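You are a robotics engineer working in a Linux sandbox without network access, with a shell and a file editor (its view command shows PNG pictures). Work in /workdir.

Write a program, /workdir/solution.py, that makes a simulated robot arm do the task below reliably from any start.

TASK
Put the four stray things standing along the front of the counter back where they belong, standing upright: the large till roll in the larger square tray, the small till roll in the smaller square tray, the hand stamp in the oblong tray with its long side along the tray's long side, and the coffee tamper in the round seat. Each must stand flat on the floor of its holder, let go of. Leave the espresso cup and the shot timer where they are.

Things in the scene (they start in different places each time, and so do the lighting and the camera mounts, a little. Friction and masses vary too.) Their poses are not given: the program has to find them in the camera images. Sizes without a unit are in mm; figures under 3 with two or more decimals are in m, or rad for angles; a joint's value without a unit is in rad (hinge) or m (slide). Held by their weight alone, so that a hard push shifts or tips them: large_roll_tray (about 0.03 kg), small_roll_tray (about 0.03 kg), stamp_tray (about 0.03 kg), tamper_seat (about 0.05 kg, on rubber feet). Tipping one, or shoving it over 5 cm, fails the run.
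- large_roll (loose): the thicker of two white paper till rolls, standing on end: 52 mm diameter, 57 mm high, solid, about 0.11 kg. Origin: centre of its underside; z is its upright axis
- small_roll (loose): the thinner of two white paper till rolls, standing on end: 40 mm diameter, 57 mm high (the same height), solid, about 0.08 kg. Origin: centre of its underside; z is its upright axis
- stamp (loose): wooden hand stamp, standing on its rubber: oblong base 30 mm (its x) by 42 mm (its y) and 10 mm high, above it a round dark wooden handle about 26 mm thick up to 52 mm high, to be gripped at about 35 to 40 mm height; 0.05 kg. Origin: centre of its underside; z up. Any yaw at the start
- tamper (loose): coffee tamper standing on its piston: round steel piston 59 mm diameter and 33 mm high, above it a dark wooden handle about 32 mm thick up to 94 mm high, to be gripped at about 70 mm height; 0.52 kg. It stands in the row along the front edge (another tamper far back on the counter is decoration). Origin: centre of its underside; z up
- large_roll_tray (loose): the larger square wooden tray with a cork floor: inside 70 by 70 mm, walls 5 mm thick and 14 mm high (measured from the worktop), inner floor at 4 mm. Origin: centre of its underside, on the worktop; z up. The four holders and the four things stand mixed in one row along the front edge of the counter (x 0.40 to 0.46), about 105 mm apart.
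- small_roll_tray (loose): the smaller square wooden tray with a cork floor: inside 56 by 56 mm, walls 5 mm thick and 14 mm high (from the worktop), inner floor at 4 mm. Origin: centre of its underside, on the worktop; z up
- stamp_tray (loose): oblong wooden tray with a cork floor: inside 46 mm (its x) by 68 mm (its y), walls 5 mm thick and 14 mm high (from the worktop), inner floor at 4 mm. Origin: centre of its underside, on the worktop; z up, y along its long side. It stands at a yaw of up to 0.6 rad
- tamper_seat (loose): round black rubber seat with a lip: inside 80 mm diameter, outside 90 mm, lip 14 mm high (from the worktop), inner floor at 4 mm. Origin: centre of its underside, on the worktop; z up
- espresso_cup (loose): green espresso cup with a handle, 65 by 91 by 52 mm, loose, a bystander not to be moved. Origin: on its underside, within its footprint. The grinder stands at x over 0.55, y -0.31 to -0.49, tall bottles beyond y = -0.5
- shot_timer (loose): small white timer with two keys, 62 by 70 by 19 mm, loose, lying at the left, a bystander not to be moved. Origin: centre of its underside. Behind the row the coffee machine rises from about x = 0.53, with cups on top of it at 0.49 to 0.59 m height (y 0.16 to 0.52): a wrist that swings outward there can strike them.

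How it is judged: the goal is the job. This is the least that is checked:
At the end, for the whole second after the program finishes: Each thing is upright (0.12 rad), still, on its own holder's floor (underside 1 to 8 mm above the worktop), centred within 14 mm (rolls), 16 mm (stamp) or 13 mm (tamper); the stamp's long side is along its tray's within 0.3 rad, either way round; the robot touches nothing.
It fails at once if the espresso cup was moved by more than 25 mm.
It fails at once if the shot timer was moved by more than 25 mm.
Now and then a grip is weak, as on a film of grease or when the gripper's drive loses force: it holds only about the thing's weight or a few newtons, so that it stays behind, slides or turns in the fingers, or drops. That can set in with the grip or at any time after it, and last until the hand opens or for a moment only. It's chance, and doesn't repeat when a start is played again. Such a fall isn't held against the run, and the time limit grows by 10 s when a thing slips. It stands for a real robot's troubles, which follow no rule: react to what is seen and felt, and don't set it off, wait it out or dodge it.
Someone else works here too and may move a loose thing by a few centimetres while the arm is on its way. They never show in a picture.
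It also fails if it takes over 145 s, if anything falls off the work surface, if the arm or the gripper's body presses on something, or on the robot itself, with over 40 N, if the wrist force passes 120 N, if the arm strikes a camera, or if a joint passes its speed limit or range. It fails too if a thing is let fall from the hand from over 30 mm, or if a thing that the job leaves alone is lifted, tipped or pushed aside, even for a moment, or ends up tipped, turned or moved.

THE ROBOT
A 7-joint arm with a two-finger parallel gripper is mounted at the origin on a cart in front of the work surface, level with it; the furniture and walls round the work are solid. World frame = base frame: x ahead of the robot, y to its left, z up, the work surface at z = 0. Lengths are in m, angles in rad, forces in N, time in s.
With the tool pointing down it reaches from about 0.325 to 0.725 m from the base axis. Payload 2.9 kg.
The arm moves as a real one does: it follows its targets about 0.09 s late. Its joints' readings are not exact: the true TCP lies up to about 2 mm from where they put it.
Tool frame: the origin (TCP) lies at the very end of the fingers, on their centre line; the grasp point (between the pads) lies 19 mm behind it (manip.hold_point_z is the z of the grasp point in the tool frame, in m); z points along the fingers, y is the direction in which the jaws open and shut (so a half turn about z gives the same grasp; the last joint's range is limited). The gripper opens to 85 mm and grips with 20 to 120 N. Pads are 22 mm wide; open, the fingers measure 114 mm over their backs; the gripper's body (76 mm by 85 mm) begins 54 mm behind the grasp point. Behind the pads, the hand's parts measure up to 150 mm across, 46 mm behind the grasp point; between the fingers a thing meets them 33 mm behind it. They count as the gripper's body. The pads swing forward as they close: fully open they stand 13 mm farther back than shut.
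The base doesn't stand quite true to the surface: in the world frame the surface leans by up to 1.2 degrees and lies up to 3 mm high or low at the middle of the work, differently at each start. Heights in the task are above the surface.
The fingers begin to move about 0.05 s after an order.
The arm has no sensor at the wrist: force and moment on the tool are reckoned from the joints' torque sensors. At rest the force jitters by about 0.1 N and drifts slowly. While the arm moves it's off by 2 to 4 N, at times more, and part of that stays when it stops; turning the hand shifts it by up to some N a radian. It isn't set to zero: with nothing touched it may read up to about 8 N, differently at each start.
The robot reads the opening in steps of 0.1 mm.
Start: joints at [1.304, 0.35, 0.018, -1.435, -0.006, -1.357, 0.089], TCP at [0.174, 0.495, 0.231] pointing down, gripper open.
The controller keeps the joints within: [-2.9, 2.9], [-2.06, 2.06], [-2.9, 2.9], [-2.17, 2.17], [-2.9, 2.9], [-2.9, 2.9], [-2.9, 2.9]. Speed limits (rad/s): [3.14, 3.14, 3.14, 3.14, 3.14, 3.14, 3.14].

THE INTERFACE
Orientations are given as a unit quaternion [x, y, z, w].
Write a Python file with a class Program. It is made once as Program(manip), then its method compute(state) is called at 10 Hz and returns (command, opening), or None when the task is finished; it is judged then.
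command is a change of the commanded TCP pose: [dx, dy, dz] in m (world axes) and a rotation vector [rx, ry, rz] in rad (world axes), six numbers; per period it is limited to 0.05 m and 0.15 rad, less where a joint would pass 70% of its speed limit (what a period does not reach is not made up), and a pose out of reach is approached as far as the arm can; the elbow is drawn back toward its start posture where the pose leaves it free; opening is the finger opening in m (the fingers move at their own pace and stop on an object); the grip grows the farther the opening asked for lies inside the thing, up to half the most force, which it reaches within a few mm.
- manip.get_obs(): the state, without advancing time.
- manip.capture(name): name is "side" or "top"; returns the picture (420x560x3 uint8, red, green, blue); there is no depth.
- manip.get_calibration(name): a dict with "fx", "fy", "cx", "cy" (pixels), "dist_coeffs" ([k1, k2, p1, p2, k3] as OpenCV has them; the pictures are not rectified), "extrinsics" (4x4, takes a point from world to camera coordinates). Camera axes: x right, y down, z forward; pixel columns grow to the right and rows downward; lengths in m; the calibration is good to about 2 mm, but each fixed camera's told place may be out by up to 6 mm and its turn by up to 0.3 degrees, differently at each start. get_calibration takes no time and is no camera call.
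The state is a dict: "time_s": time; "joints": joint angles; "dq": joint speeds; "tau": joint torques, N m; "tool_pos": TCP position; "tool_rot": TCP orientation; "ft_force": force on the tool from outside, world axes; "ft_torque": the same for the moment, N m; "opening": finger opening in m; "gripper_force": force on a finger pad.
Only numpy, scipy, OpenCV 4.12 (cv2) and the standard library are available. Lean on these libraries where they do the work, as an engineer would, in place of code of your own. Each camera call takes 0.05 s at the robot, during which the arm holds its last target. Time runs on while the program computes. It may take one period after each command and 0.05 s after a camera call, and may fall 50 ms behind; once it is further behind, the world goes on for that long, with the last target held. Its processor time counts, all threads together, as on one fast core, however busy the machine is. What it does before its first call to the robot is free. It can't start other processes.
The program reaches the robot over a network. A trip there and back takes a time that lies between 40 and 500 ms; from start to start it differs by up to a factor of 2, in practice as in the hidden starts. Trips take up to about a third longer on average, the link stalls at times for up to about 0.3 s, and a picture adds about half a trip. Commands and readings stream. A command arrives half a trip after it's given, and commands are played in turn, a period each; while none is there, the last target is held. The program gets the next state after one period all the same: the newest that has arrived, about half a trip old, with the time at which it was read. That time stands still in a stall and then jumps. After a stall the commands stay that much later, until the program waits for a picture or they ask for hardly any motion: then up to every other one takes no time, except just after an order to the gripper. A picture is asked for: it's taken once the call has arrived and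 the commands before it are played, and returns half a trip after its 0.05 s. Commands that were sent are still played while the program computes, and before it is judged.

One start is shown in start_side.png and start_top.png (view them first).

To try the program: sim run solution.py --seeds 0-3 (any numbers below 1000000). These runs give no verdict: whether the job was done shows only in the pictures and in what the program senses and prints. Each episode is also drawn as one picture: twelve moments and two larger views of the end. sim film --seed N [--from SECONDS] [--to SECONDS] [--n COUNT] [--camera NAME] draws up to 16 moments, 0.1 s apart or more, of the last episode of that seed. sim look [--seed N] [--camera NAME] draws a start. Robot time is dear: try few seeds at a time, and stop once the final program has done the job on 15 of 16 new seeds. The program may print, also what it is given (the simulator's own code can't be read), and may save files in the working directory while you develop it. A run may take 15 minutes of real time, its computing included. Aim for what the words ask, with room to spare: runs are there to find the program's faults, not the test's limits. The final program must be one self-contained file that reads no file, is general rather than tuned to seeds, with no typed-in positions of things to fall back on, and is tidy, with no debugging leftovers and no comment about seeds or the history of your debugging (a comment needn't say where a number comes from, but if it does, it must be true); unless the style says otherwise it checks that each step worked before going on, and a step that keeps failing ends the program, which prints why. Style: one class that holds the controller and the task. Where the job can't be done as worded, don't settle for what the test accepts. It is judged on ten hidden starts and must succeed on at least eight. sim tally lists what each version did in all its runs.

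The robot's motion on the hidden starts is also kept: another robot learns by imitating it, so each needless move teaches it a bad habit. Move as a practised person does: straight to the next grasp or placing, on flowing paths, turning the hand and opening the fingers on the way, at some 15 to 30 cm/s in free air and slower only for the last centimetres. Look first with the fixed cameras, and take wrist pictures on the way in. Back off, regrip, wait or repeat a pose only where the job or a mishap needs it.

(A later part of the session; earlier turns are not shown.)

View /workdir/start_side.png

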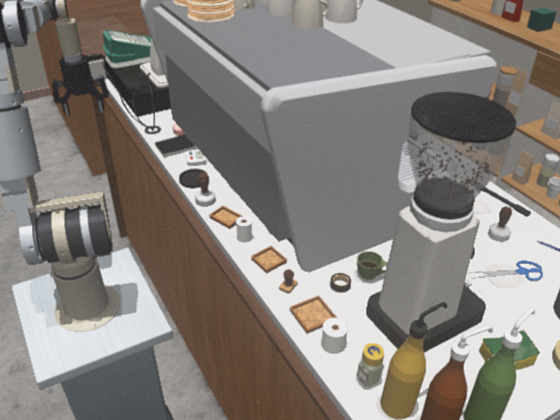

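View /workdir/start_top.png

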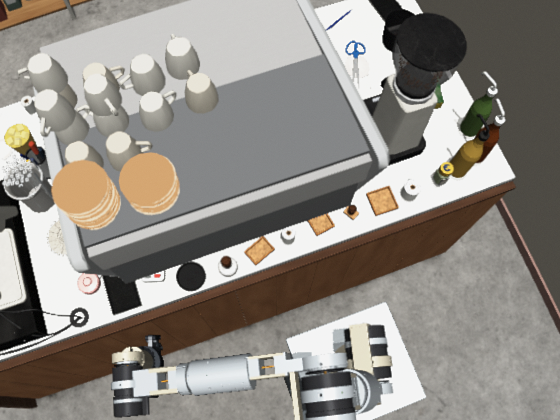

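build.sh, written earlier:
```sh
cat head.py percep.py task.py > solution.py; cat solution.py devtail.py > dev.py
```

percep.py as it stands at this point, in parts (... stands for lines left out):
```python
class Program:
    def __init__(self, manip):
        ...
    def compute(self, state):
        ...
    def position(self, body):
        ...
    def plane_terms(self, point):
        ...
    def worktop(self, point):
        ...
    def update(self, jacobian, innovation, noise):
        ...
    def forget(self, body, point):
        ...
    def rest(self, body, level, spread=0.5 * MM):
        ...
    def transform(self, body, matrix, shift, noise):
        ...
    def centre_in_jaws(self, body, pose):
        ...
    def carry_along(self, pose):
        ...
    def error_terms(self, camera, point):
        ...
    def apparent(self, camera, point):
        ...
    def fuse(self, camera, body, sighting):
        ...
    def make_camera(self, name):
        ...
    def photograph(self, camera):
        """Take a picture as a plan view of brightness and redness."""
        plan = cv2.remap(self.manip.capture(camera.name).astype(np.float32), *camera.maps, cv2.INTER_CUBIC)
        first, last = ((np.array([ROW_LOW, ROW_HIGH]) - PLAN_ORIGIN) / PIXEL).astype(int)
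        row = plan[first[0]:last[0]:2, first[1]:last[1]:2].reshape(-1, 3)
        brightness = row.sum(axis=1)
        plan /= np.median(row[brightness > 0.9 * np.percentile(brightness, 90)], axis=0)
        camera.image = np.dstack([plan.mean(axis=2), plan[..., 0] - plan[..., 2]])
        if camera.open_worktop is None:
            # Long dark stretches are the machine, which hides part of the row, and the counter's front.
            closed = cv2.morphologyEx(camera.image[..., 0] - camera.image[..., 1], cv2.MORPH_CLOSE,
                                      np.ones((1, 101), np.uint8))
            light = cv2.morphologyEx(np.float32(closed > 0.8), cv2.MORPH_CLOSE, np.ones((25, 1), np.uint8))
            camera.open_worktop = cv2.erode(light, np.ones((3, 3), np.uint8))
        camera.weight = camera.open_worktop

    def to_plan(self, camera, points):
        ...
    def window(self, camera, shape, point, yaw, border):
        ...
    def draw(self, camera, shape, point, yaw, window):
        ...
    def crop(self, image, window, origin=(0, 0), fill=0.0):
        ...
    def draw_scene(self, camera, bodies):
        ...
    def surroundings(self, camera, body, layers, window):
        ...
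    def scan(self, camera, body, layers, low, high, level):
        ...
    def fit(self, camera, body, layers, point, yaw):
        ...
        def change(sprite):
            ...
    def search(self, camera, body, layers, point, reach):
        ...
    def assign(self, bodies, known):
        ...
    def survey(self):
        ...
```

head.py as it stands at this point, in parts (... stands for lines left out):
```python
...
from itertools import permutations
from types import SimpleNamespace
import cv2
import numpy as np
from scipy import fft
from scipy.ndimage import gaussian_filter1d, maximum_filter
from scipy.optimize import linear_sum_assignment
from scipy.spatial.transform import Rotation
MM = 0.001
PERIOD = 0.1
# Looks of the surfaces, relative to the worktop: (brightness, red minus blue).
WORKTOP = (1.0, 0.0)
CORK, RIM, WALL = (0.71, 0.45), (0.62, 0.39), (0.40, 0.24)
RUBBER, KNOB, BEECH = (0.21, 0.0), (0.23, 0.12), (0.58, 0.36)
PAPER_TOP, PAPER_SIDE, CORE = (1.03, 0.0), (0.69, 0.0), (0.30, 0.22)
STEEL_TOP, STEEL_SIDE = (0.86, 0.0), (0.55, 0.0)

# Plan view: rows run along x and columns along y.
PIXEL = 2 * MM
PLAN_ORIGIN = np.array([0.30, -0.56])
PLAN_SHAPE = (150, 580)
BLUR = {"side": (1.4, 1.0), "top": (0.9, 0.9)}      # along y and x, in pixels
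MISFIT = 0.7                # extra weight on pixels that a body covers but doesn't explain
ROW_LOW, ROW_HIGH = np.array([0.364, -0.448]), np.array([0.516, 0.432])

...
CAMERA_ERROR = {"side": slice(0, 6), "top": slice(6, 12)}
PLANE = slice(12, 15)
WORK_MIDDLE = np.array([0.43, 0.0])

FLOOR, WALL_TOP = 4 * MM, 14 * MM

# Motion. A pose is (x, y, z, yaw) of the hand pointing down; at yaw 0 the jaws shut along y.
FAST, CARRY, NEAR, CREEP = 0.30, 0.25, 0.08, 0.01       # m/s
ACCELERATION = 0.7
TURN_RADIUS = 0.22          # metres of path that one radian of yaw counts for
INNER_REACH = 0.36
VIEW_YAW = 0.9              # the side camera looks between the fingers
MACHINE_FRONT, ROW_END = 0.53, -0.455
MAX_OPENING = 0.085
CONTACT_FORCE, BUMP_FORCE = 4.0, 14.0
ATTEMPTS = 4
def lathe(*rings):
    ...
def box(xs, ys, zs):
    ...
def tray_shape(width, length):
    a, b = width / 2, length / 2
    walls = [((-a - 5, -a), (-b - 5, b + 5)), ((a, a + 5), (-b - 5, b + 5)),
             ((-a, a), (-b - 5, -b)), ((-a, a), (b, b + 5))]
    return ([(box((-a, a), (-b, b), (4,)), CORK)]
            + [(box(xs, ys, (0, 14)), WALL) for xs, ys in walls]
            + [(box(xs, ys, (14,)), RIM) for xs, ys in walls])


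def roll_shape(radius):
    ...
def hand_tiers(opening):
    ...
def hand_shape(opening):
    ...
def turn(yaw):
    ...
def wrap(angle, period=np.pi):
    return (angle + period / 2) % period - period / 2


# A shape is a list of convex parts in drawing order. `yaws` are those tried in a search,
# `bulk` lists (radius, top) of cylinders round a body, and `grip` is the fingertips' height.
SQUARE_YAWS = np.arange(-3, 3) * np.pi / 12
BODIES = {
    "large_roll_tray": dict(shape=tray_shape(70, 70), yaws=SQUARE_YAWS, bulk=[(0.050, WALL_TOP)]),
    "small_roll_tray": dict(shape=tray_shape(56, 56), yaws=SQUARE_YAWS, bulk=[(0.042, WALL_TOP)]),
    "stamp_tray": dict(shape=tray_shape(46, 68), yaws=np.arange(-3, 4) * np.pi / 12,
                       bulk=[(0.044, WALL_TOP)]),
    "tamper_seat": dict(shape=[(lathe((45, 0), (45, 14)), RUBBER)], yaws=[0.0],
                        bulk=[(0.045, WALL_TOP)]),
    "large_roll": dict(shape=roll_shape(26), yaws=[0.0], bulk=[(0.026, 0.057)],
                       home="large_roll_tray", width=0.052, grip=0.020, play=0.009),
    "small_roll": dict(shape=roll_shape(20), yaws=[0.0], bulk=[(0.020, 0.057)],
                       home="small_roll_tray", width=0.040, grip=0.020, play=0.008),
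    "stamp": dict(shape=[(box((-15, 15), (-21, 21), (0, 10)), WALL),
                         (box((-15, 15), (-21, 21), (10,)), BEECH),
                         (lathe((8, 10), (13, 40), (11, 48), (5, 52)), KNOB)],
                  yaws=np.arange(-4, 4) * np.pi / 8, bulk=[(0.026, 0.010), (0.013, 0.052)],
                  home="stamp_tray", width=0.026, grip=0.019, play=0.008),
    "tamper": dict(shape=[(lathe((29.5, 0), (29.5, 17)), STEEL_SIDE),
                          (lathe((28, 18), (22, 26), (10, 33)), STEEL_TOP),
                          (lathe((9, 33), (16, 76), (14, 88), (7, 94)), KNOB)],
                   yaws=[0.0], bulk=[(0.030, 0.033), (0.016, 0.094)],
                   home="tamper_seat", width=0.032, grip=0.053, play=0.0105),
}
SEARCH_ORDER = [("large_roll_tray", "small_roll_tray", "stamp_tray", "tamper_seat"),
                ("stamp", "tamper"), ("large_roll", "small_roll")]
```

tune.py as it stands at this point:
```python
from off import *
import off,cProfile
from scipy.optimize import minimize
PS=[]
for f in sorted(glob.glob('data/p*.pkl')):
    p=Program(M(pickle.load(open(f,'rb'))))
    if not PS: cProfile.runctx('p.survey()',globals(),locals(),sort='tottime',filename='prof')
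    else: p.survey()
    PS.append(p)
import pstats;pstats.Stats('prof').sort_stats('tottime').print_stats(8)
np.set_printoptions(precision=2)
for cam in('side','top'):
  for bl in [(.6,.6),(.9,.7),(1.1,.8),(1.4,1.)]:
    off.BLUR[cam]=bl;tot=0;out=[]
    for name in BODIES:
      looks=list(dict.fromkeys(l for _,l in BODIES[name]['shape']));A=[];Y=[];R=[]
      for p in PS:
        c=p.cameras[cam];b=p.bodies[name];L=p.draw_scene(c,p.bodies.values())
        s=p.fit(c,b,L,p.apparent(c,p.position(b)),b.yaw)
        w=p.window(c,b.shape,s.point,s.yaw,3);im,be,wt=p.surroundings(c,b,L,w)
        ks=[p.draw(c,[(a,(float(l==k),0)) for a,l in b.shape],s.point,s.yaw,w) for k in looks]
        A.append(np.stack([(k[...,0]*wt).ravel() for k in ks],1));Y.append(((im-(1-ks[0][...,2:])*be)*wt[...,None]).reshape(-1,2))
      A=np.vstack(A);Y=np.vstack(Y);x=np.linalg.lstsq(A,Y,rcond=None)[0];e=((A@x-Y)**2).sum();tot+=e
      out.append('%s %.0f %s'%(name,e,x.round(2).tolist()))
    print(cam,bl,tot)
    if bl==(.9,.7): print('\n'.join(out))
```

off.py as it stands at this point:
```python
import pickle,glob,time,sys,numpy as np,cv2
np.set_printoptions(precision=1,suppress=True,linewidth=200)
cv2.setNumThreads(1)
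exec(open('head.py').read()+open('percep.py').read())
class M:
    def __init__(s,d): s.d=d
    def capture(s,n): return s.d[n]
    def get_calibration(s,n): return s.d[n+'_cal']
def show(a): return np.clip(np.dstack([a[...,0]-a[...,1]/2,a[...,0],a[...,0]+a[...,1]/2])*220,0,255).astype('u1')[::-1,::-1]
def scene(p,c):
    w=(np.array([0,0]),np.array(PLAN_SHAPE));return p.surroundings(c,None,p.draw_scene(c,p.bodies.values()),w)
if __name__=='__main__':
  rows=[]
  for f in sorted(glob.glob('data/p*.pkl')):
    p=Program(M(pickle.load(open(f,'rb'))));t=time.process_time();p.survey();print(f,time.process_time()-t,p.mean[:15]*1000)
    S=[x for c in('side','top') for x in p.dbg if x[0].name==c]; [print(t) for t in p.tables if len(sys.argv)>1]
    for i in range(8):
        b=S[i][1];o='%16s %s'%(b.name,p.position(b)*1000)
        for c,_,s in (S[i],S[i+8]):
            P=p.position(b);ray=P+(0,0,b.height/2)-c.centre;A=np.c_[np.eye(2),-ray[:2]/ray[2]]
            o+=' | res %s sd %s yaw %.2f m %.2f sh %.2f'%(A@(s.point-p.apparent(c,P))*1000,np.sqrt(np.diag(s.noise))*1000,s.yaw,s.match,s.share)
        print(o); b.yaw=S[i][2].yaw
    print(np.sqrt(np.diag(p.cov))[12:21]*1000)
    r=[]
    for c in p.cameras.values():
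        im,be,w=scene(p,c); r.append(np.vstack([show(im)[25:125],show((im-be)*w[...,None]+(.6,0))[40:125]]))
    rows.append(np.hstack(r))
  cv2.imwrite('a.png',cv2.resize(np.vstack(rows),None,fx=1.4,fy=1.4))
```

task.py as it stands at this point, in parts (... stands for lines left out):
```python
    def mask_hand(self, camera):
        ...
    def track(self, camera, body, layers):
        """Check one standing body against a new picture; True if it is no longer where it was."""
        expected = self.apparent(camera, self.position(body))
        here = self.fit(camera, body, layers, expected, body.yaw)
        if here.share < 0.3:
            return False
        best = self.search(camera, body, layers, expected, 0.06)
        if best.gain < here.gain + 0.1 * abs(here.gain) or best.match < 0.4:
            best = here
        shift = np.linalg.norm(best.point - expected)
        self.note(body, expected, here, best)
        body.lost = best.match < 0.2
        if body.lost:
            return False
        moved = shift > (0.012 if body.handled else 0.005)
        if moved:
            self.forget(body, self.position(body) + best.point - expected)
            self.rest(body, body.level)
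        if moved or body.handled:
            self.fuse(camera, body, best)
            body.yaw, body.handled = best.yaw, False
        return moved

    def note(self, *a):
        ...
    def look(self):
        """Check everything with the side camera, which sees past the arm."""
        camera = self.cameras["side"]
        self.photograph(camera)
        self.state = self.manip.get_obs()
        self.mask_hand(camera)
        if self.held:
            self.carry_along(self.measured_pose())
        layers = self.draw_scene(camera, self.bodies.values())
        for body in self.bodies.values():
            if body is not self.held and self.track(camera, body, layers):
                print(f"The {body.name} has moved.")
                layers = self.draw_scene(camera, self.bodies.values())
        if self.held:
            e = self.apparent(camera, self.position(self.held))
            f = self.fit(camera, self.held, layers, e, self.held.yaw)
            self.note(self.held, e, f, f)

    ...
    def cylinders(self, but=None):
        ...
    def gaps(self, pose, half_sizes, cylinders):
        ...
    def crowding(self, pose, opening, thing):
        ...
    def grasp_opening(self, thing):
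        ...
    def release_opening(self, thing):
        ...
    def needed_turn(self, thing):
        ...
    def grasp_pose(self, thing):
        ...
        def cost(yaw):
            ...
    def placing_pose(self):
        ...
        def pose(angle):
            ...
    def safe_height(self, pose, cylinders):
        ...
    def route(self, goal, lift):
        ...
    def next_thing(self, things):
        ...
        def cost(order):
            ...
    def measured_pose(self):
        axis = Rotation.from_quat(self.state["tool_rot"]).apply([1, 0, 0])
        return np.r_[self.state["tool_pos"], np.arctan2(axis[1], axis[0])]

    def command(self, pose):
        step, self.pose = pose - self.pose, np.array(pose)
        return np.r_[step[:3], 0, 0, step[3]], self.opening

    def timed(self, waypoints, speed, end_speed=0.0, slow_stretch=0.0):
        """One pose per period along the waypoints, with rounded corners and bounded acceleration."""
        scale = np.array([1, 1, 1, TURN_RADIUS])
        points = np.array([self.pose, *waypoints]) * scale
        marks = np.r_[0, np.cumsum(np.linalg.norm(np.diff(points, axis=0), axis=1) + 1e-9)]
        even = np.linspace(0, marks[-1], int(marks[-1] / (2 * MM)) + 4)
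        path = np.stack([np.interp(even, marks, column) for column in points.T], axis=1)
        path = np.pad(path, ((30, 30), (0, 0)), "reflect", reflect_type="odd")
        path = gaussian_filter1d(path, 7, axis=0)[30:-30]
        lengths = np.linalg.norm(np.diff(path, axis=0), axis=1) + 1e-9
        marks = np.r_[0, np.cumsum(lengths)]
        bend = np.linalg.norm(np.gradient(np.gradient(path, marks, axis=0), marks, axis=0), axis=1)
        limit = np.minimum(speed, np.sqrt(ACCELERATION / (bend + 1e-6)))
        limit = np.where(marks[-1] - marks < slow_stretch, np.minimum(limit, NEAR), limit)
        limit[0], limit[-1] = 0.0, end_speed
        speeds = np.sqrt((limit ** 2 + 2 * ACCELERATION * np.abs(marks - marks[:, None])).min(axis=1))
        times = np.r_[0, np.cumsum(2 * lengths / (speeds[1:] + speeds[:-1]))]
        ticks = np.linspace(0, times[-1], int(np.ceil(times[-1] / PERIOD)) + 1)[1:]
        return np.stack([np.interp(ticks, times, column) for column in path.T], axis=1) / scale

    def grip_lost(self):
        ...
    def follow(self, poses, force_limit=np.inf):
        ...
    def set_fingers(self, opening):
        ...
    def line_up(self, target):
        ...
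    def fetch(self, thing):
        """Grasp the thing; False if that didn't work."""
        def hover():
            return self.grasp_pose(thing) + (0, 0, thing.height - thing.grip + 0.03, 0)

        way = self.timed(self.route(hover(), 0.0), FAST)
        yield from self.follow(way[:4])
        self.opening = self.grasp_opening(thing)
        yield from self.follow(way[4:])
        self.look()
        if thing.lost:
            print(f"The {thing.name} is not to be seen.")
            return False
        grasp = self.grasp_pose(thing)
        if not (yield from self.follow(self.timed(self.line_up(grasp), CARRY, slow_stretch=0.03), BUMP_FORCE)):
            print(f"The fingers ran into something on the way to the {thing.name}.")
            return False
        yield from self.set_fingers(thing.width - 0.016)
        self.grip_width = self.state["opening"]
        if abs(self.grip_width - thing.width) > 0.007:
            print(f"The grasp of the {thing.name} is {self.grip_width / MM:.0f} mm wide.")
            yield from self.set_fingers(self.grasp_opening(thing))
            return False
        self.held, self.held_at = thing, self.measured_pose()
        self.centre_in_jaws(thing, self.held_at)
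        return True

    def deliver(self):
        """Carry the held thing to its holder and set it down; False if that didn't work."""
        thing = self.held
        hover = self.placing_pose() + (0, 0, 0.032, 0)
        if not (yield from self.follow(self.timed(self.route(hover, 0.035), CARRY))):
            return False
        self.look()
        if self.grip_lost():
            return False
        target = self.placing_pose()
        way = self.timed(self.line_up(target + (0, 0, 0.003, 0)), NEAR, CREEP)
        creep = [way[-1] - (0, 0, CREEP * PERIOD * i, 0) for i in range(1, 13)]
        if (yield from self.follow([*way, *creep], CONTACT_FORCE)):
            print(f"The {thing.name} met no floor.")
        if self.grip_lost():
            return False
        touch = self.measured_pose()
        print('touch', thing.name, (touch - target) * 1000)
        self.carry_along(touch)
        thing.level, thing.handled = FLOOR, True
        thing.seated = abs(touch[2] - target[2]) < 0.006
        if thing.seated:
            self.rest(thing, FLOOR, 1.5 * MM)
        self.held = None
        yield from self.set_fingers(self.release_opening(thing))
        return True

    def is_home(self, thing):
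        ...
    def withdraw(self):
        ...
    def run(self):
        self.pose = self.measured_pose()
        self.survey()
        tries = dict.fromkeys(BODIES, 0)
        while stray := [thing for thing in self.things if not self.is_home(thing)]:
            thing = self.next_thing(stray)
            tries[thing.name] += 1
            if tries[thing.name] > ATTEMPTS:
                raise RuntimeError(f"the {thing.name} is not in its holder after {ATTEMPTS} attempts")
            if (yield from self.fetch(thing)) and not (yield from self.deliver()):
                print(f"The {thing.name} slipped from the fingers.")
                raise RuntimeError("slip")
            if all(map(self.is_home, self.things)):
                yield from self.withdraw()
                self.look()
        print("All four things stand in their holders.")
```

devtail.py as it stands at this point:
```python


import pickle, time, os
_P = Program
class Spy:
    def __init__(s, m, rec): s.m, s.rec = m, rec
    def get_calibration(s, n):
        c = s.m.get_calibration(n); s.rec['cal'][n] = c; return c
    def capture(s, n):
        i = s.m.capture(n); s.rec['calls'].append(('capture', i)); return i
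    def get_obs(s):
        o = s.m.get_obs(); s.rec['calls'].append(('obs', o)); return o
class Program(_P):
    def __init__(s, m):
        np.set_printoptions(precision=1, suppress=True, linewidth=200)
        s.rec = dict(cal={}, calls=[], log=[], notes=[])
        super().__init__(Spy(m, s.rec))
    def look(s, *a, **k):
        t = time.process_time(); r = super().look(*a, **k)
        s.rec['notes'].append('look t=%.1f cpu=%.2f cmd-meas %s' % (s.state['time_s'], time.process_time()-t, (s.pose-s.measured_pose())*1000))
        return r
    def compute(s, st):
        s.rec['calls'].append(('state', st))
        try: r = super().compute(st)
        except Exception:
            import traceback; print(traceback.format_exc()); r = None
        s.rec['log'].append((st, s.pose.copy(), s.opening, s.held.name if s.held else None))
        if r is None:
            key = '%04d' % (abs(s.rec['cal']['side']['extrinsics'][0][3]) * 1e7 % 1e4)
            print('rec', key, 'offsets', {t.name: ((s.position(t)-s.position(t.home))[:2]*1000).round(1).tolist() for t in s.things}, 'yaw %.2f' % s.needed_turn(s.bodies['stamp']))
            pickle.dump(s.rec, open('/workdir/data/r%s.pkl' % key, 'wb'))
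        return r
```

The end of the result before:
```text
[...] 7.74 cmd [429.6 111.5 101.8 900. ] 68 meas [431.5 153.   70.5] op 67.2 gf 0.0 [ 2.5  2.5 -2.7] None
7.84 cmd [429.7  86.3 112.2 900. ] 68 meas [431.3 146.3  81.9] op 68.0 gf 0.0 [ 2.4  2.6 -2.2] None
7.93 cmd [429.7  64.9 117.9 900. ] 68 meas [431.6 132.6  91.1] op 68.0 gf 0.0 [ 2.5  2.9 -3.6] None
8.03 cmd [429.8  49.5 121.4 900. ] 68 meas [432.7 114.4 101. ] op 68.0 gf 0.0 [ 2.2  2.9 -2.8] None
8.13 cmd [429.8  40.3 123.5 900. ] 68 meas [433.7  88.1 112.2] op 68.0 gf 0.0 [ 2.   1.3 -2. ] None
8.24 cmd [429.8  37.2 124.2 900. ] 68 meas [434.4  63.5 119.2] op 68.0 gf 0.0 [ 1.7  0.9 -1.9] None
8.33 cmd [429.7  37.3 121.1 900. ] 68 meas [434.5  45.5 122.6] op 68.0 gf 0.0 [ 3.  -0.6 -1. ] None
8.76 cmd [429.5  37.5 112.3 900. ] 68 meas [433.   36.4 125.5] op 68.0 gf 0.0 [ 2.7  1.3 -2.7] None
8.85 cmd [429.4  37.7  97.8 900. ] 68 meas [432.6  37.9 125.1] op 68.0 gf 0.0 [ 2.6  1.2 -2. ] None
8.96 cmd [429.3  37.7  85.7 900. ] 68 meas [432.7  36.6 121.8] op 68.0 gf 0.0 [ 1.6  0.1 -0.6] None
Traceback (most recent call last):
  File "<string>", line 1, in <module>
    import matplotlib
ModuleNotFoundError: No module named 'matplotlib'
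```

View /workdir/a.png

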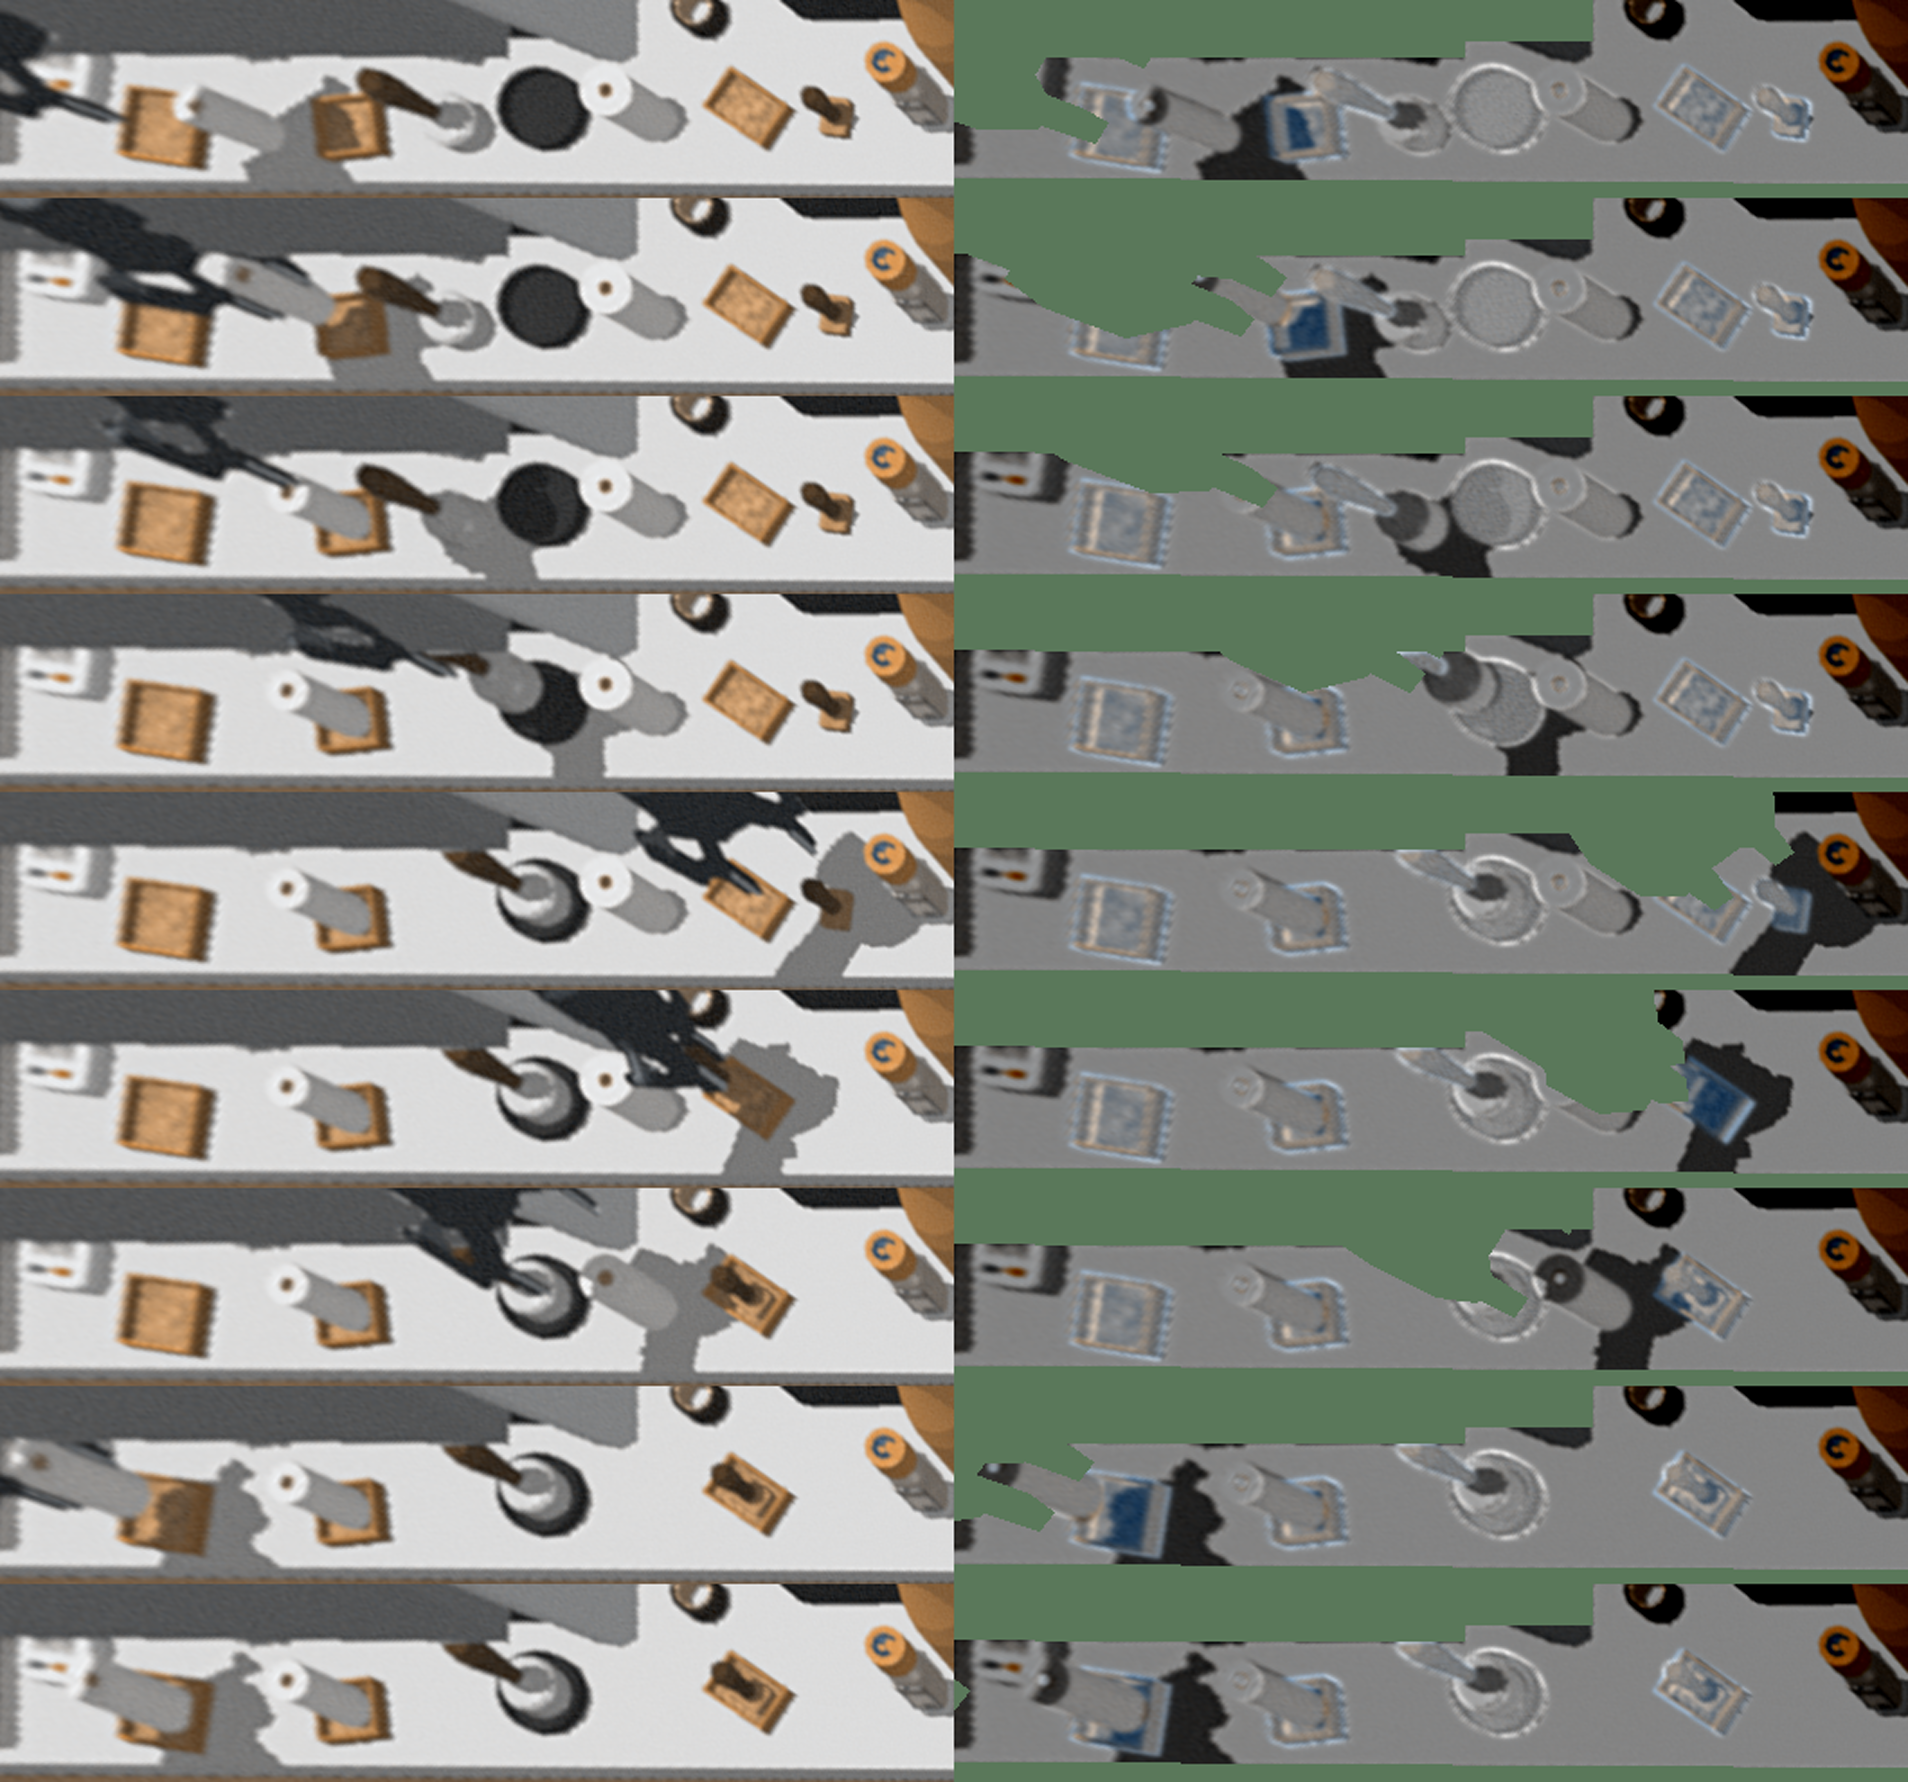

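```bash
cd /workdir; python3 - <<'E'
s=open('percep.py').read()
a=s.index("        camera.image = np.dstack"); b=s.index("            light = ")
s=s[:a]+'''        brightness, redness = plan.mean(axis=2), plan[..., 0] - plan[..., 2]
        # Shadows only grey the worktop: light tones are pressed together and colour is taken as a ratio.
        camera.image = np.dstack([np.minimum(brightness, 0.35 + 0.3 * brightness),
                                  redness / (np.abs(brightness) + 0.1)])
        if camera.open_worktop is None:
            # Long dark stretches are the machine, which hides part of the row, and the counter's front.
            closed = cv2.morphologyEx(brightness - redness, cv2.MORPH_CLOSE, np.ones((1, 101), np.uint8))
'''+s[b:]
open('percep.py','w').write(s)
h=open('head.py').read()
a=h.index("WORKTOP =");b=h.index("\n# Plan view")
h=h[:a]+'''WORKTOP = (0.65, 0.0)
CORK, RIM, WALL = (0.56, 0.56), (0.53, 0.53), (0.40, 0.45)
RUBBER, KNOB, BEECH = (0.21, 0.0), (0.23, 0.36), (0.52, 0.52)
PAPER_TOP, PAPER_SIDE, CORE = (0.66, 0.0), (0.54, 0.0), (0.35, 0.45)
STEEL_TOP, STEEL_SIDE = (0.61, 0.0), (0.52, 0.0)
'''+h[b:]
open('head.py','w').write(h)
t=open('tune.py').read().replace("[(.6,.6),(.9,.7),(1.1,.8),(1.4,1.)]","[(.7,.7),(.9,.9),(1.2,.9),(1.4,1.)]").replace("bl==(.9,.7)","bl==(1.2,.9)").replace("x.round(2)","x.astype(float).round(2)").replace("import pstats;","#")
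open('tune.py','w').write(t)
t=open('off.py').read().replace("open('percep.py').read())","open('percep.py').read()+open('task.py').read())").replace("*220,0","*300,0").replace("+(.6,0)","+(.45,0)").replace("a[...,1]/2","a[...,1]/4")
open('off.py','w').write(t)
E
sed -i 's/+(.6,0)/+(.45,0)/' replay.py; sh build.sh; export OMP_NUM_THREADS=1; python3 tune.py;  python3 replay.py 5401 n | grep -v cpu
```

```text
side (0.7, 0.7) 1800.2764
side (0.9, 0.9) 1706.0359
side (1.2, 0.9) 1656.9512
large_roll_tray 293 [[0.57, 0.55], [0.4, 0.49], [0.54, 0.55]]
small_roll_tray 281 [[0.57, 0.54], [0.4, 0.5], [0.54, 0.54]]
stamp_tray 238 [[0.57, 0.55], [0.4, 0.5], [0.54, 0.56]]
tamper_seat 151 [[0.24, 0.0]]
large_roll 96 [[0.53, 0.03], [0.67, -0.02], [0.37, 0.45]]
small_roll 78 [[0.53, 0.03], [0.67, -0.02], [0.42, 0.34]]
stamp 146 [[0.43, 0.23], [0.52, 0.53], [0.27, 0.35]]
tamper 374 [[0.5, 0.02], [0.6, 0.0], [0.24, 0.35]]
side (1.4, 1.0) 1620.2119
top (0.7, 0.7) 819.51825
top (0.9, 0.9) 792.79834
top (1.2, 0.9) 803.812
large_roll_tray 175 [[0.56, 0.58], [0.35, 0.61], [0.52, 0.68]]
small_roll_tray 153 [[0.56, 0.58], [0.4, 0.52], [0.5, 0.68]]
stamp_tray 151 [[0.56, 0.59], [0.41, 0.52], [0.5, 0.67]]
tamper_seat 105 [[0.16, 0.02]]
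large_roll 29 [[0.46, 0.05], [0.67, -0.01], [0.24, 0.57]]
small_roll 22 [[0.47, 0.05], [0.67, -0.01], [0.26, 0.51]]
stamp 79 [[0.43, 0.12], [0.48, 0.6], [0.17, 0.48]]
tamper 91 [[0.48, 0.06], [0.61, -0.0], [0.19, 0.47]]
top (1.4, 1.0) 820.0038
look 2.3 [ 421.8  255.    90.  1000. ]
    large_roll_tray here [ 1.2 -1.1] m 0.96 sh 0.68 g 393 yaw -0.17/-0.17  
    small_roll_tray here [ 0.2 -0.2] m 1.00 sh 0.95 g 398 yaw 0.10/0.09  
         stamp_tray here [ 0.2 -0.2] m 0.98 sh 1.00 g 360 yaw -0.63/-0.60  
        tamper_seat here [-0.1 -1. ] m 0.84 sh 0.97 g 296 yaw 0.00/0.00  
         large_roll here [-0.   0.1] m 1.08 sh 1.00 g 22 yaw 0.00/0.00  
         small_roll here [1.1 0.6] m 0.91 sh 1.00 g 84 yaw 0.00/0.00  
              stamp here [ 0.1 -0.3] m 0.82 sh 1.00 g 127 yaw -1.71/-1.78  
             tamper here [-0.2 -0.3] m 0.82 sh 1.00 g 148 yaw 0.00/0.00  
look 5.2 [427.8 155.2  57.4 899.8]
    large_roll_tray here [ 2.9 -0.2] m 1.08 sh 0.39 g 253 yaw -0.15/-0.17  
    small_roll_tray here [0.4 0.6] m 0.87 sh 0.79 g 290 yaw 0.11/0.09  
         stamp_tray here [ 0.2 -0.2] m 0.99 sh 1.00 g 361 yaw -0.63/-0.60  
        tamper_seat here [-0.1 -1. ] m 0.84 sh 0.97 g 296 yaw 0.00/0.00  
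         large_roll here [0.  0.2] m 1.09 sh 1.00 g 22 yaw 0.00/0.00  
              stamp here [ 0.1 -0.3] m 0.83 sh 1.00 g 128 yaw -1.71/-1.78  
             tamper here [-0.3 -0.6] m 0.90 sh 1.00 g 163 yaw 0.00/0.00  
         small_roll here [0.7 1.4] m 0.93 sh 0.81 g 41 yaw 0.00/0.00  HELD
touch small_roll [ 1.8  0.1  0.2 -0.5]
look 8.3 [429.6  36.6 124.4 900. ]
    large_roll_tray here [ 1.9 -1. ] m 0.97 sh 0.99 g 579 yaw -0.14/-0.17  
    small_roll_tray here [2.  1.2] m 1.05 sh 0.40 g 177 yaw 0.10/0.09  
         stamp_tray here [ 0.2 -0.2] m 0.99 sh 1.00 g 361 yaw -0.63/-0.60  
        tamper_seat here [-2.1  1.4] m 1.03 sh 0.98 g 369 yaw 0.00/0.00  
         large_roll here [-0.   0.2] m 1.08 sh 1.00 g 22 yaw 0.00/0.00  
         small_roll here [1.5 0.4] m 0.99 sh 0.94 g 163 yaw -0.00/-0.00  handled
              stamp here [ 0.2 -0.3] m 0.82 sh 1.00 g 126 yaw -1.71/-1.78  
             tamper here [-0.8 -0.8] m 0.85 sh 1.00 g 153 yaw 0.00/0.00  
look 11.2 [448.6 -53.5  89.1 901. ]
    large_roll_tray here [-0.1 -0.3] m 0.97 sh 1.00 g 581 yaw -0.18/-0.17  
    small_roll_tray here [2.4 2.1] m 1.16 sh 0.41 g 200 yaw 0.12/0.09  
         stamp_tray here [ 0.2 -0.2] m 0.98 sh 1.00 g 361 yaw -0.63/-0.60  
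        tamper_seat here [0.8 0.2] m 1.09 sh 0.62 g 245 yaw 0.00/0.00  
         large_roll here [-0.3  0.4] m 1.10 sh 1.00 g 22 yaw 0.00/0.00  
         small_roll here [-0.  -0.7] m 0.95 sh 1.00 g 169 yaw -0.00/-0.00  
              stamp here [ 0.2 -0.1] m 0.82 sh 1.00 g 127 yaw -1.68/-1.78  
             tamper here [-0.1  3.6] m 0.73 sh 0.44 g 84 yaw -0.00/-0.00  HELD
touch tamper [ 2.  -0.8  0.2 -1.5]
look 14.9 [ 439.7 -373.9   77.9  609.7]
    large_roll_tray here [-0.1 -0.3] m 0.97 sh 1.00 g 582 yaw -0.19/-0.17  
    small_roll_tray here [0.6 1.8] m 1.02 sh 0.46 g 198 yaw 0.06/0.09  
         stamp_tray here [2.2 1.6] m 1.07 sh 0.48 g 191 yaw -0.64/-0.60  
        tamper_seat here [ 0.6 -0.1] m 0.68 sh 0.34 g 84 yaw 0.00/0.00  
         large_roll here [0.1 0.2] m 1.10 sh 1.00 g 22 yaw 0.00/0.00  
         small_roll here [ 0.  -0.6] m 0.95 sh 1.00 g 169 yaw -0.00/-0.00  
              stamp here [ 0.3 -0.4] m 0.80 sh 1.00 g 123 yaw -1.67/-1.78  
             tamper here [1.  3.5] m 0.83 sh 0.89 g 208 yaw -0.00/-0.00  handled
look 18.2 [ 449.  -277.2   51.7 1722.7]
diverged state
[-1.5  0.4  0.7  0.2  0.5  2.   1.7 -0.5 -0.6  0.1 -1.3 -0.9  0.   0.5 11. ]
```

```bash
cd /workdir; cat > tune2.py <<'E'
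from off import *
import off
from scipy.optimize import minimize
PS=[]
for f in sorted(glob.glob('data/p*.pkl')):
    p=Program(M(pickle.load(open(f,'rb'))));p.survey();PS.append(p)
np.set_printoptions(precision=2)
def tray(w,l):
    def f(x):
        a,b=w/2+x[0],l/2+x[0];t=x[1]
        walls = [((-a - t, -a), (-b - t, b + t)), ((a, a + t), (-b - t, b + t)),((-a, a), (-b - t, -b)), ((-a, a), (b, b + t))]
        return ([(box((-a, a), (-b, b), (4,)), CORK)]+ [(box(xs, ys, (x[2], x[3])), WALL) for xs, ys in walls]+ [(box(xs, ys, (x[3],)), RIM) for xs, ys in walls])
    return f
F={'small_roll_tray':(tray(56,56),[0,4,0,14]),
'tamper_seat':(lambda x:[(lathe((x[0],x[1]),(x[0],x[2])),RUBBER)],[44,0,14]),
'large_roll':(lambda x:[(lathe((x[0], 0), (x[0], 57)), PAPER_SIDE),(lathe((x[1], 57)), PAPER_TOP), (lathe((x[2], x[3])), CORE)],[26,26,6,57]),
'stamp':(lambda x:[(box((-x[0], x[0]), (-x[1], x[1]), (0, x[2])), WALL),(box((-x[0], x[0]), (-x[1], x[1]), (x[2],)), BEECH),(lathe((x[3], 10), (x[4], x[5]), (x[6], 48), (5, x[7])), KNOB)],[15,21,10,8,13,40,11,52]),
'tamper':(lambda x:[(lathe((x[0], 0), (x[0], x[1])), STEEL_SIDE),(lathe((x[2], x[1]), (x[3], 26), (10, 33)), STEEL_TOP),(lathe((x[4], x[5]), (x[6], x[7]), (x[8], 88), (7, x[9])), KNOB)],[29,17,28,22,9,33,16,76,14,94])}
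from scipy.optimize import least_squares
for name,(f,x0) in F.items():
  x=np.array(x0,float)
  for it in range(3):
    D=[]
    for p in PS:
      b=p.bodies[name];b.shape=f(x)
      for c in p.cameras.values():
        L=p.draw_scene(c,p.bodies.values());s=p.fit(c,b,L,p.apparent(c,p.position(b)),b.yaw)
        w=p.window(c,b.shape,s.point,s.yaw,4);D.append((p,c,s,w,*p.surroundings(c,b,L,w)))
    def res(x):
        sh=f(x);o=[]
        for p,c,s,w,im,be,wt in D:
            k=p.draw(c,sh,s.point,s.yaw,w);o.append(((im-k[...,:2]-(1-k[...,2:])*be)*wt[...,None]).ravel())
        return np.r_[np.concatenate(o),0.4*(x-x0)]
    r0=res(x);J=np.stack([(res(x+e*.7)-res(x-e*.7))/1.4 for e in np.eye(len(x))],1);x=x-np.linalg.lstsq(J,r0,rcond=None)[0]
    print(name,(r0**2).sum().round(1),x)
E
OMP_NUM_THREADS=1 python3 tune2.py
```

```text
small_roll_tray 399.4 [ 0.6   3.93  2.46 12.11]
small_roll_tray 353.8 [ 1.62  2.87  2.11 12.05]
small_roll_tray 350.5 [ 2.07  2.46  2.06 11.88]
tamper_seat 210.5 [43.43  1.27 13.17]
tamper_seat 171.0 [43.49  1.56 12.9 ]
tamper_seat 170.7 [43.5   1.56 12.83]
large_roll 155.4 [27.4  26.6   6.36 57.1 ]
large_roll 162.2 [27.33 26.62  6.35 57.  ]
large_roll 162.1 [27.3  26.61  6.34 56.97]
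stamp 295.9 [13.57 19.32 10.51  8.98 11.34 42.1   9.48 52.  ]
stamp 201.1 [13.56 19.46  9.92  8.73 11.3  42.3   8.96 51.56]
stamp 196.8 [13.65 19.55  9.59  8.85 11.32 42.76  8.54 51.54]
tamper 493.5 [29.13 17.71 27.03 22.36  7.65 32.62 14.79 76.67 13.02 92.66]
tamper 439.6 [29.12 17.59 27.03 22.51  7.24 32.7  14.66 76.82 12.86 92.23]
tamper 433.5 [29.12 17.62 27.04 22.54  7.12 32.64 14.79 77.62 12.8  92.21]
```

```bash
cd /workdir; python3 - <<'E'
h=open('head.py').read()
h=h.replace('''    a, b = width / 2, length / 2
    walls = [((-a - 5, -a), (-b - 5, b + 5)), ((a, a + 5), (-b - 5, b + 5)),
             ((-a, a), (-b - 5, -b)), ((-a, a), (b, b + 5))]''','''    a, b = width / 2 + 1, length / 2 + 1
    walls = [((-a - 3, -a), (-b - 3, b + 3)), ((a, a + 3), (-b - 3, b + 3)),
             ((-a, a), (-b - 3, -b)), ((-a, a), (b, b + 3))]''').replace("(0, 14)), WALL","(2, 12.5)), WALL").replace("(14,)), RIM","(12.5,)), RIM")
h=h.replace("lathe((45, 0), (45, 14))","lathe((43.5, 1.5), (43.5, 13))").replace("(-15, 15), (-21, 21), (0, 10)","(-13.6, 13.6), (-19.5, 19.5), (1, 10)").replace("(-15, 15), (-21, 21), (10,)","(-13.6, 13.6), (-19.5, 19.5), (10,)")
h=h.replace("lathe((8, 10), (13, 40), (11, 48), (5, 52))","lathe((9, 10), (11.3, 42), (8.5, 48), (5, 51.5))").replace("lathe((9, 33), (16, 76), (14, 88), (7, 94))","lathe((7, 33), (14.8, 77), (13, 88), (7, 92.5))").replace("(29.5, 0), (29.5, 17)","(29, 0), (29, 17.5)").replace("(28, 18), (22, 26)","(27, 17.5), (22.5, 26)")
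h=h.replace("(0.56, 0.56), (0.53, 0.53), (0.40, 0.45)","(0.56, 0.56), (0.52, 0.60), (0.39, 0.52)").replace("(0.21, 0.0), (0.23, 0.36), (0.52, 0.52)","(0.20, 0.0), (0.21, 0.40), (0.51, 0.56)")
h=h.replace("FAST, CARRY, NEAR, CREEP = 0.30, 0.25, 0.08, 0.01       # m/s","FAST, CARRY, NEAR, SLOW, CREEP = 0.30, 0.25, 0.08, 0.035, 0.012     # m/s\nSTART_TCP = np.array([0.174, 0.495, 0.231])")
open('head.py','w').write(h)
t=open('task.py').read()
t=t.replace("def timed(self, waypoints, speed, end_speed=0.0, slow_stretch=0.0):","def timed(self, waypoints, speed, last=(0.0, 0.0), end_speed=0.0):")
t=t.replace("< slow_stretch, np.minimum(limit, NEAR), limit)","< last[0], np.minimum(limit, last[1]), limit)").replace("CARRY, slow_stretch=0.03)","CARRY, (0.035, NEAR))")
t=t.replace("0.003, 0)), NEAR, CREEP)","0.002, 0)), NEAR, (0.012, SLOW), CREEP)").replace("range(1, 13)]","range(1, 9)]")
t=t.replace("        self.pose = self.measured_pose()\n        self.survey()","        self.pose = np.r_[START_TCP, self.measured_pose()[3]]\n        self.survey()")
t=t.replace("(0.012 if body.handled else 0.005)","(0.012 if body.handled else 0.007)")
t=t.replace('''print(f"The {body.name} has moved.")''','''print(f"The {body.name} has moved.", self.state["time_s"], (self.position(body)-was)*1000, self.pose*1000)''').replace("            if body is not self.held and self.track","            was = self.position(body)\n            if body is not self.held and self.track")
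t=t.replace('''                raise RuntimeError("slip")
''','''                print(self.state["time_s"], self.pose*1000)
                self.carry_along(self.measured_pose())
                self.held = None
                self.opening = self.grasp_opening(thing)
                self.forget(thing, self.position(thing))
                thing.level = 0.0
                self.rest(thing, 0.0)
                yield from self.withdraw()
                self.manip.capture("top")
                self.look()
''')
open('task.py','w').write(t)
d=open('devtail.py').read()
d=d.replace("        t = time.process_time(); r","        snap = pickle.dumps((s.mean, s.cov, s.bodies, s.held, s.held_at, s.pose, s.grip_width)); s.rec.setdefault('snaps', []).append((len(s.rec['calls']), snap))\n        t = time.process_time(); r")
open('devtail.py','w').write(d)
E
sh build.sh; OMP_NUM_THREADS=1 python3 off.py t | grep -A1 -B3 -e large_roll_t; sim run dev.py --seeds 1-6
```

```text
 [-38.4  63.   -5.9  -0.1]]
[[25.8  7.1  0.8  0.1]
 [26.8  4.7  1.1  0.2]]
 large_roll_tray [425.5 355.9   3.9] | res [-0.2  0.1] sd [0.9 0.9] yaw -0.15 m 0.55 sh 1.00 | res [ 0.3 -0.1] sd [0.9 0.9] yaw -0.16 m 1.20 sh 0.98
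 small_roll_tray [426.8 155.9   1.6] | res [ 0.1 -0.3] sd [0.9 0.9] yaw 0.11 m 1.06 sh 1.00 | res [-0.1  0.3] sd [0.9 0.9] yaw 0.10 m 1.22 sh 1.00
--
 [-28.5  51.2  -0.9  -1. ]]
[[12.1  3.3 -0.1 -0.7]
 [ 8.7  4.6  0.9 -0.2]]
 large_roll_tray [ 450.5 -265.2   -3.2] | res [ 0.2 -0. ] sd [0.9 0.9] yaw -0.15 m 1.10 sh 1.00 | res [-0.1  0. ] sd [0.9 0.9] yaw -0.13 m 1.29 sh 1.00
 small_roll_tray [428.2 155.9   2.5] | res [-0.   0.2] sd [0.9 1. ] yaw -0.25 m 1.17 sh 1.00 | res [ 0.1 -0.1] sd [0.9 0.9] yaw -0.24 m 1.29 sh 1.00
--
 [-19.1  53.   -5.6  -0.2]]
[[22.1  8.   0.6  2.2]
 [25.8  5.4  1.4  2.9]]
 large_roll_tray [419.4 142.3  -0.9] | res [ 0.6 -0.3] sd [0.9 0.9] yaw 0.03 m 1.01 sh 1.00 | res [-0.5  0.3] sd [0.9 0.9] yaw 0.02 m 1.18 sh 1.00
 small_roll_tray [448.3 -72.   -0.1] | res [-0.2  0.3] sd [0.9 0.9] yaw -0.19 m 1.02 sh 1.00 | res [ 0.3 -0.3] sd [1.  0.9] yaw -0.19 m 1.20 sh 0.70
--
 [-25.   55.2  -0.7  -0.8]]
[[ 7.2  2.2 -0.2 -0.3]
 [11.1  1.1  0.6  0. ]]
 large_roll_tray [ 445.8 -263.3   -1.3] | res [ 0.1 -0.1] sd [0.9 0.9] yaw 0.11 m 1.14 sh 1.00 | res [-0.1  0.1] sd [0.9 0.9] yaw 0.13 m 1.30 sh 1.00
 small_roll_tray [447.6 -65.5  -0.9] | res [ 0.  -0.1] sd [0.9 0.9] yaw -0.07 m 1.19 sh 1.00 | res [-0.   0.1] sd [1.  0.9] yaw -0.05 m 1.32 sh 0.75
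--
 [-20.4  30.1  -0.3   1.8]]
[[29.2  6.2  3.6  0.6]
 [32.3  4.9  3.3  1.4]]
 large_roll_tray [424.4 359.1   0.4] | res [-0.6  0. ] sd [0.9 0.9] yaw -0.14 m 0.44 sh 1.00 | res [ 0.7 -0.1] sd [1.  0.9] yaw -0.15 m 1.23 sh 0.95
 small_roll_tray [ 443.7 -266.2   -0.1] | res [0.3 0.1] sd [0.9 0.9] yaw -0.18 m 0.79 sh 1.00 | res [-0.3 -0.1] sd [0.9 0.9] yaw -0.18 m 1.24 sh 1.00
--
 [-24.4  36.   -0.8  -0.9]]
[[ 5.2  2.7 -0.6 -1.1]
 [ 4.   4.2  0.1 -0.4]]
 large_roll_tray [427.5 360.6   1. ] | res [0.1 0. ] sd [0.9 0.9] yaw -0.06 m 0.97 sh 1.00 | res [-0.1  0. ] sd [0.9 0.9] yaw -0.05 m 1.17 sh 0.99
 small_roll_tray [431.6 154.7   0.8] | res [0.1 0.1] sd [0.9 0.9] yaw -0.10 m 1.08 sh 1.00 | res [-0.1 -0.1] sd [0.9 0.9] yaw -0.09 m 1.09 sh 1.00
--
 [-39.1  44.2  -0.6  -0.6]]
[[ 9.6  3.1  1.4 -0.3]
 [ 6.5  6.1  2.  -0. ]]
 large_roll_tray [424.1 362.6   7.5] | res [-0.5  0.5] sd [0.9 0.9] yaw -0.07 m 1.03 sh 1.00 | res [ 0.5 -0.4] sd [1.  0.9] yaw -0.09 m 1.04 sh 0.98
 small_roll_tray [ 444.6 -262.9   -5.1] | res [ 0.4 -0.1] sd [0.9 0.9] yaw -0.25 m 1.12 sh 1.00 | res [-0.4  0.1] sd [0.9 0.9] yaw -0.24 m 1.07 sh 1.00
--
 [-32.4  52.6   0.1  -0.1]]
[[8.7 4.1 1.6 0. ]
 [7.1 7.5 1.9 0.2]]
 large_roll_tray [424.1 368.4   5.7] | res [0.2 0.3] sd [0.9 0.9] yaw -0.03 m 0.90 sh 1.00 | res [-0.2 -0.3] sd [1.  0.9] yaw -0.09 m 1.20 sh 0.98
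 small_roll_tray [449.9 -58.3  -0.9] | res [-0.1  0.4] sd [0.9 0.9] yaw 0.15 m 0.95 sh 1.00 | res [ 0.2 -0.4] sd [1. 1.] yaw 0.14 m 1.21 sh 0.71
seed 1: ran (33.42 s, 0.83 s of it while the program computed)
  peaks (forces smoothed over 0.04 s; joint_speed as a share of its limit): {'wrist_N': 22.15, 'joint_speed': 0.21}
  printed:
    touch large_roll [ 0.1  0.1  1.2 -6.1]
    touch tamper [ 0.   0.6 -1.  -4.5]
    touch small_roll [ 0.2  0.5 -0.  -6. ]
    touch stamp [ 0.4  0.2 -0.  -4.2]
    All four things stand in their holders.
    rec 7346 offsets {'large_roll': [-0.8, 3.1], 'small_roll': [0.1, 1.3], 'stamp': [-0.0, -0.0], 'tamper': [0.1, 0.6]} yaw -0.03
seed 2: ran (30.59 s, 0.88 s of it while the program computed)
  peaks (forces smoothed over 0.04 s; joint_speed as a share of its limit): {'wrist_N': 23.54, 'joint_speed': 0.28}; upsets: ['large_roll was moved 19 mm at 4.2 s']
  printed:
    The large_roll has moved. 6.85 [16.  -9.  -0.1] [450.  -55.   54.8 387.4]
    touch stamp [ 0.3  0.1 -0.2  2.9]
    touch large_roll [ 0.1  0.1 -0.   2.3]
    touch small_roll [ 0.1  0.3 -0.3  3.1]
    touch tamper [0.4 0.3 0.4 3.7]
    All four things stand in their holders.
    rec 5862 offsets {'large_roll': [0.4, 1.0], 'small_roll': [-0.1, 0.3], 'stamp': [0.8, 0.1], 'tamper': [1.1, 0.7]} yaw -0.01
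seed 3: ran (29.85 s, 0.82 s of it while the program computed)
  peaks (forces smoothed over 0.04 s; joint_speed as a share of its limit): {'wrist_N': 35.28, 'joint_speed': 0.3}; upsets: ['large_roll was moved 25 mm at 6.0 s']
  printed:
    The tamper_seat has moved. 6.9583 [ 7.4 13.9 -0.1] [ 445.6 -273.    89.1  901.3]
    The large_roll has moved. 6.9583 [-12.4  21.8  -0.1] [ 445.6 -273.    89.1  901.3]
    touch tamper [ 0.4 -0.2  7.6  7. ]
    The tamper_seat has moved. 9.9417 [ -7.3 -14.3   0. ] [ 444.3 -169.2   82.  1212.8]
    touch stamp [ 0.8  1.1  6.7 14. ]
    The stamp has moved. 17.8083 [ 1.6 -7.9 -6.6] [416.6 347.   90.  807. ]
    touch stamp [-0.2  0.8  7.6 11.7]
    The grasp of the stamp is 15 mm wide.
    The grasp of the stamp is 15 mm wide.
    Stopped: the stamp is not in its holder after 4 attempts
    rec 1817 offsets {'large_roll': [-4.6, -495.5], 'small_roll': [-38.5, 323.1], 'stamp': [-4.0, 0.3], 'tamper': [6.0, 10.6]} yaw -0.38
seed 4: ran (33.0 s, 0.83 s of it while the program computed)
  peaks (forces smoothed over 0.04 s; joint_speed as a share of its limit): {'wrist_N': 18.61, 'joint_speed': 0.4}
  printed:
    touch tamper [ 0.1  1.   0.7 -7.5]
    touch stamp [ 0.9  0.8 -1.  -4.7]
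    touch small_roll [ 0.2  0.3  1.7 -6.6]
    touch large_roll [-0.   0.2 -1.6 -5.8]
    All four things stand in their holders.
    rec 6825 offsets {'large_roll': [0.5, 0.1], 'small_roll': [-0.1, 0.3], 'stamp': [0.3, -1.1], 'tamper': [-1.7, 2.8]} yaw -0.04
seed 5: ran (31.77 s, 0.88 s of it while the program computed)
  peaks (forces smoothed over 0.04 s; joint_speed as a share of its limit): {'wrist_N': 27.21, 'joint_speed': 0.43}
  printed:
    touch tamper [0.1 0.6 0.5 0.6]
    touch small_roll [0.1 0.2 0.7 0.3]
    touch stamp [ 0.9  0.5 -1.1  0.6]
    touch large_roll [ 0.1  0.4 -1.4  1.7]
    All four things stand in their holders.
    rec 1873 offsets {'large_roll': [1.0, 2.1], 'small_roll': [0.1, 2.7], 'stamp': [0.7, -0.4], 'tamper': [-0.8, 2.8]} yaw -0.00
seed 6: ran (32.47 s, 0.85 s of it while the program computed)
  peaks (forces smoothed over 0.04 s; joint_speed as a share of its limit): {'wrist_N': 21.84, 'joint_speed': 0.36}
  printed:
    touch tamper [ 0.3  0.2 -1.3 -7.3]
    touch stamp [ 0.8  0.3 -0.2 -6.1]
    touch small_roll [ 0.2  0.3  0.1 -5.4]
    touch large_roll [ 0.2  0.4  0.7 -5.6]
    All four things stand in their holders.
    rec 0764 offsets {'large_roll': [0.8, 0.7], 'small_roll': [0.6, 0.8], 'stamp': [-0.3, 1.2], 'tamper': [0.7, 0.5]} yaw 0.12
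seed 1 drawn, picture: /workdir/pics/film_16_1.png
seed 2 drawn, picture: /workdir/pics/film_16_2.png
seed 3 drawn, picture: /workdir/pics/film_16_3.png
seed 4 drawn, picture: /workdir/pics/film_16_4.png
seed 5 drawn, picture: /workdir/pics/film_16_5.png
seed 6 drawn, picture: /workdir/pics/film_16_6.png
6 run
```

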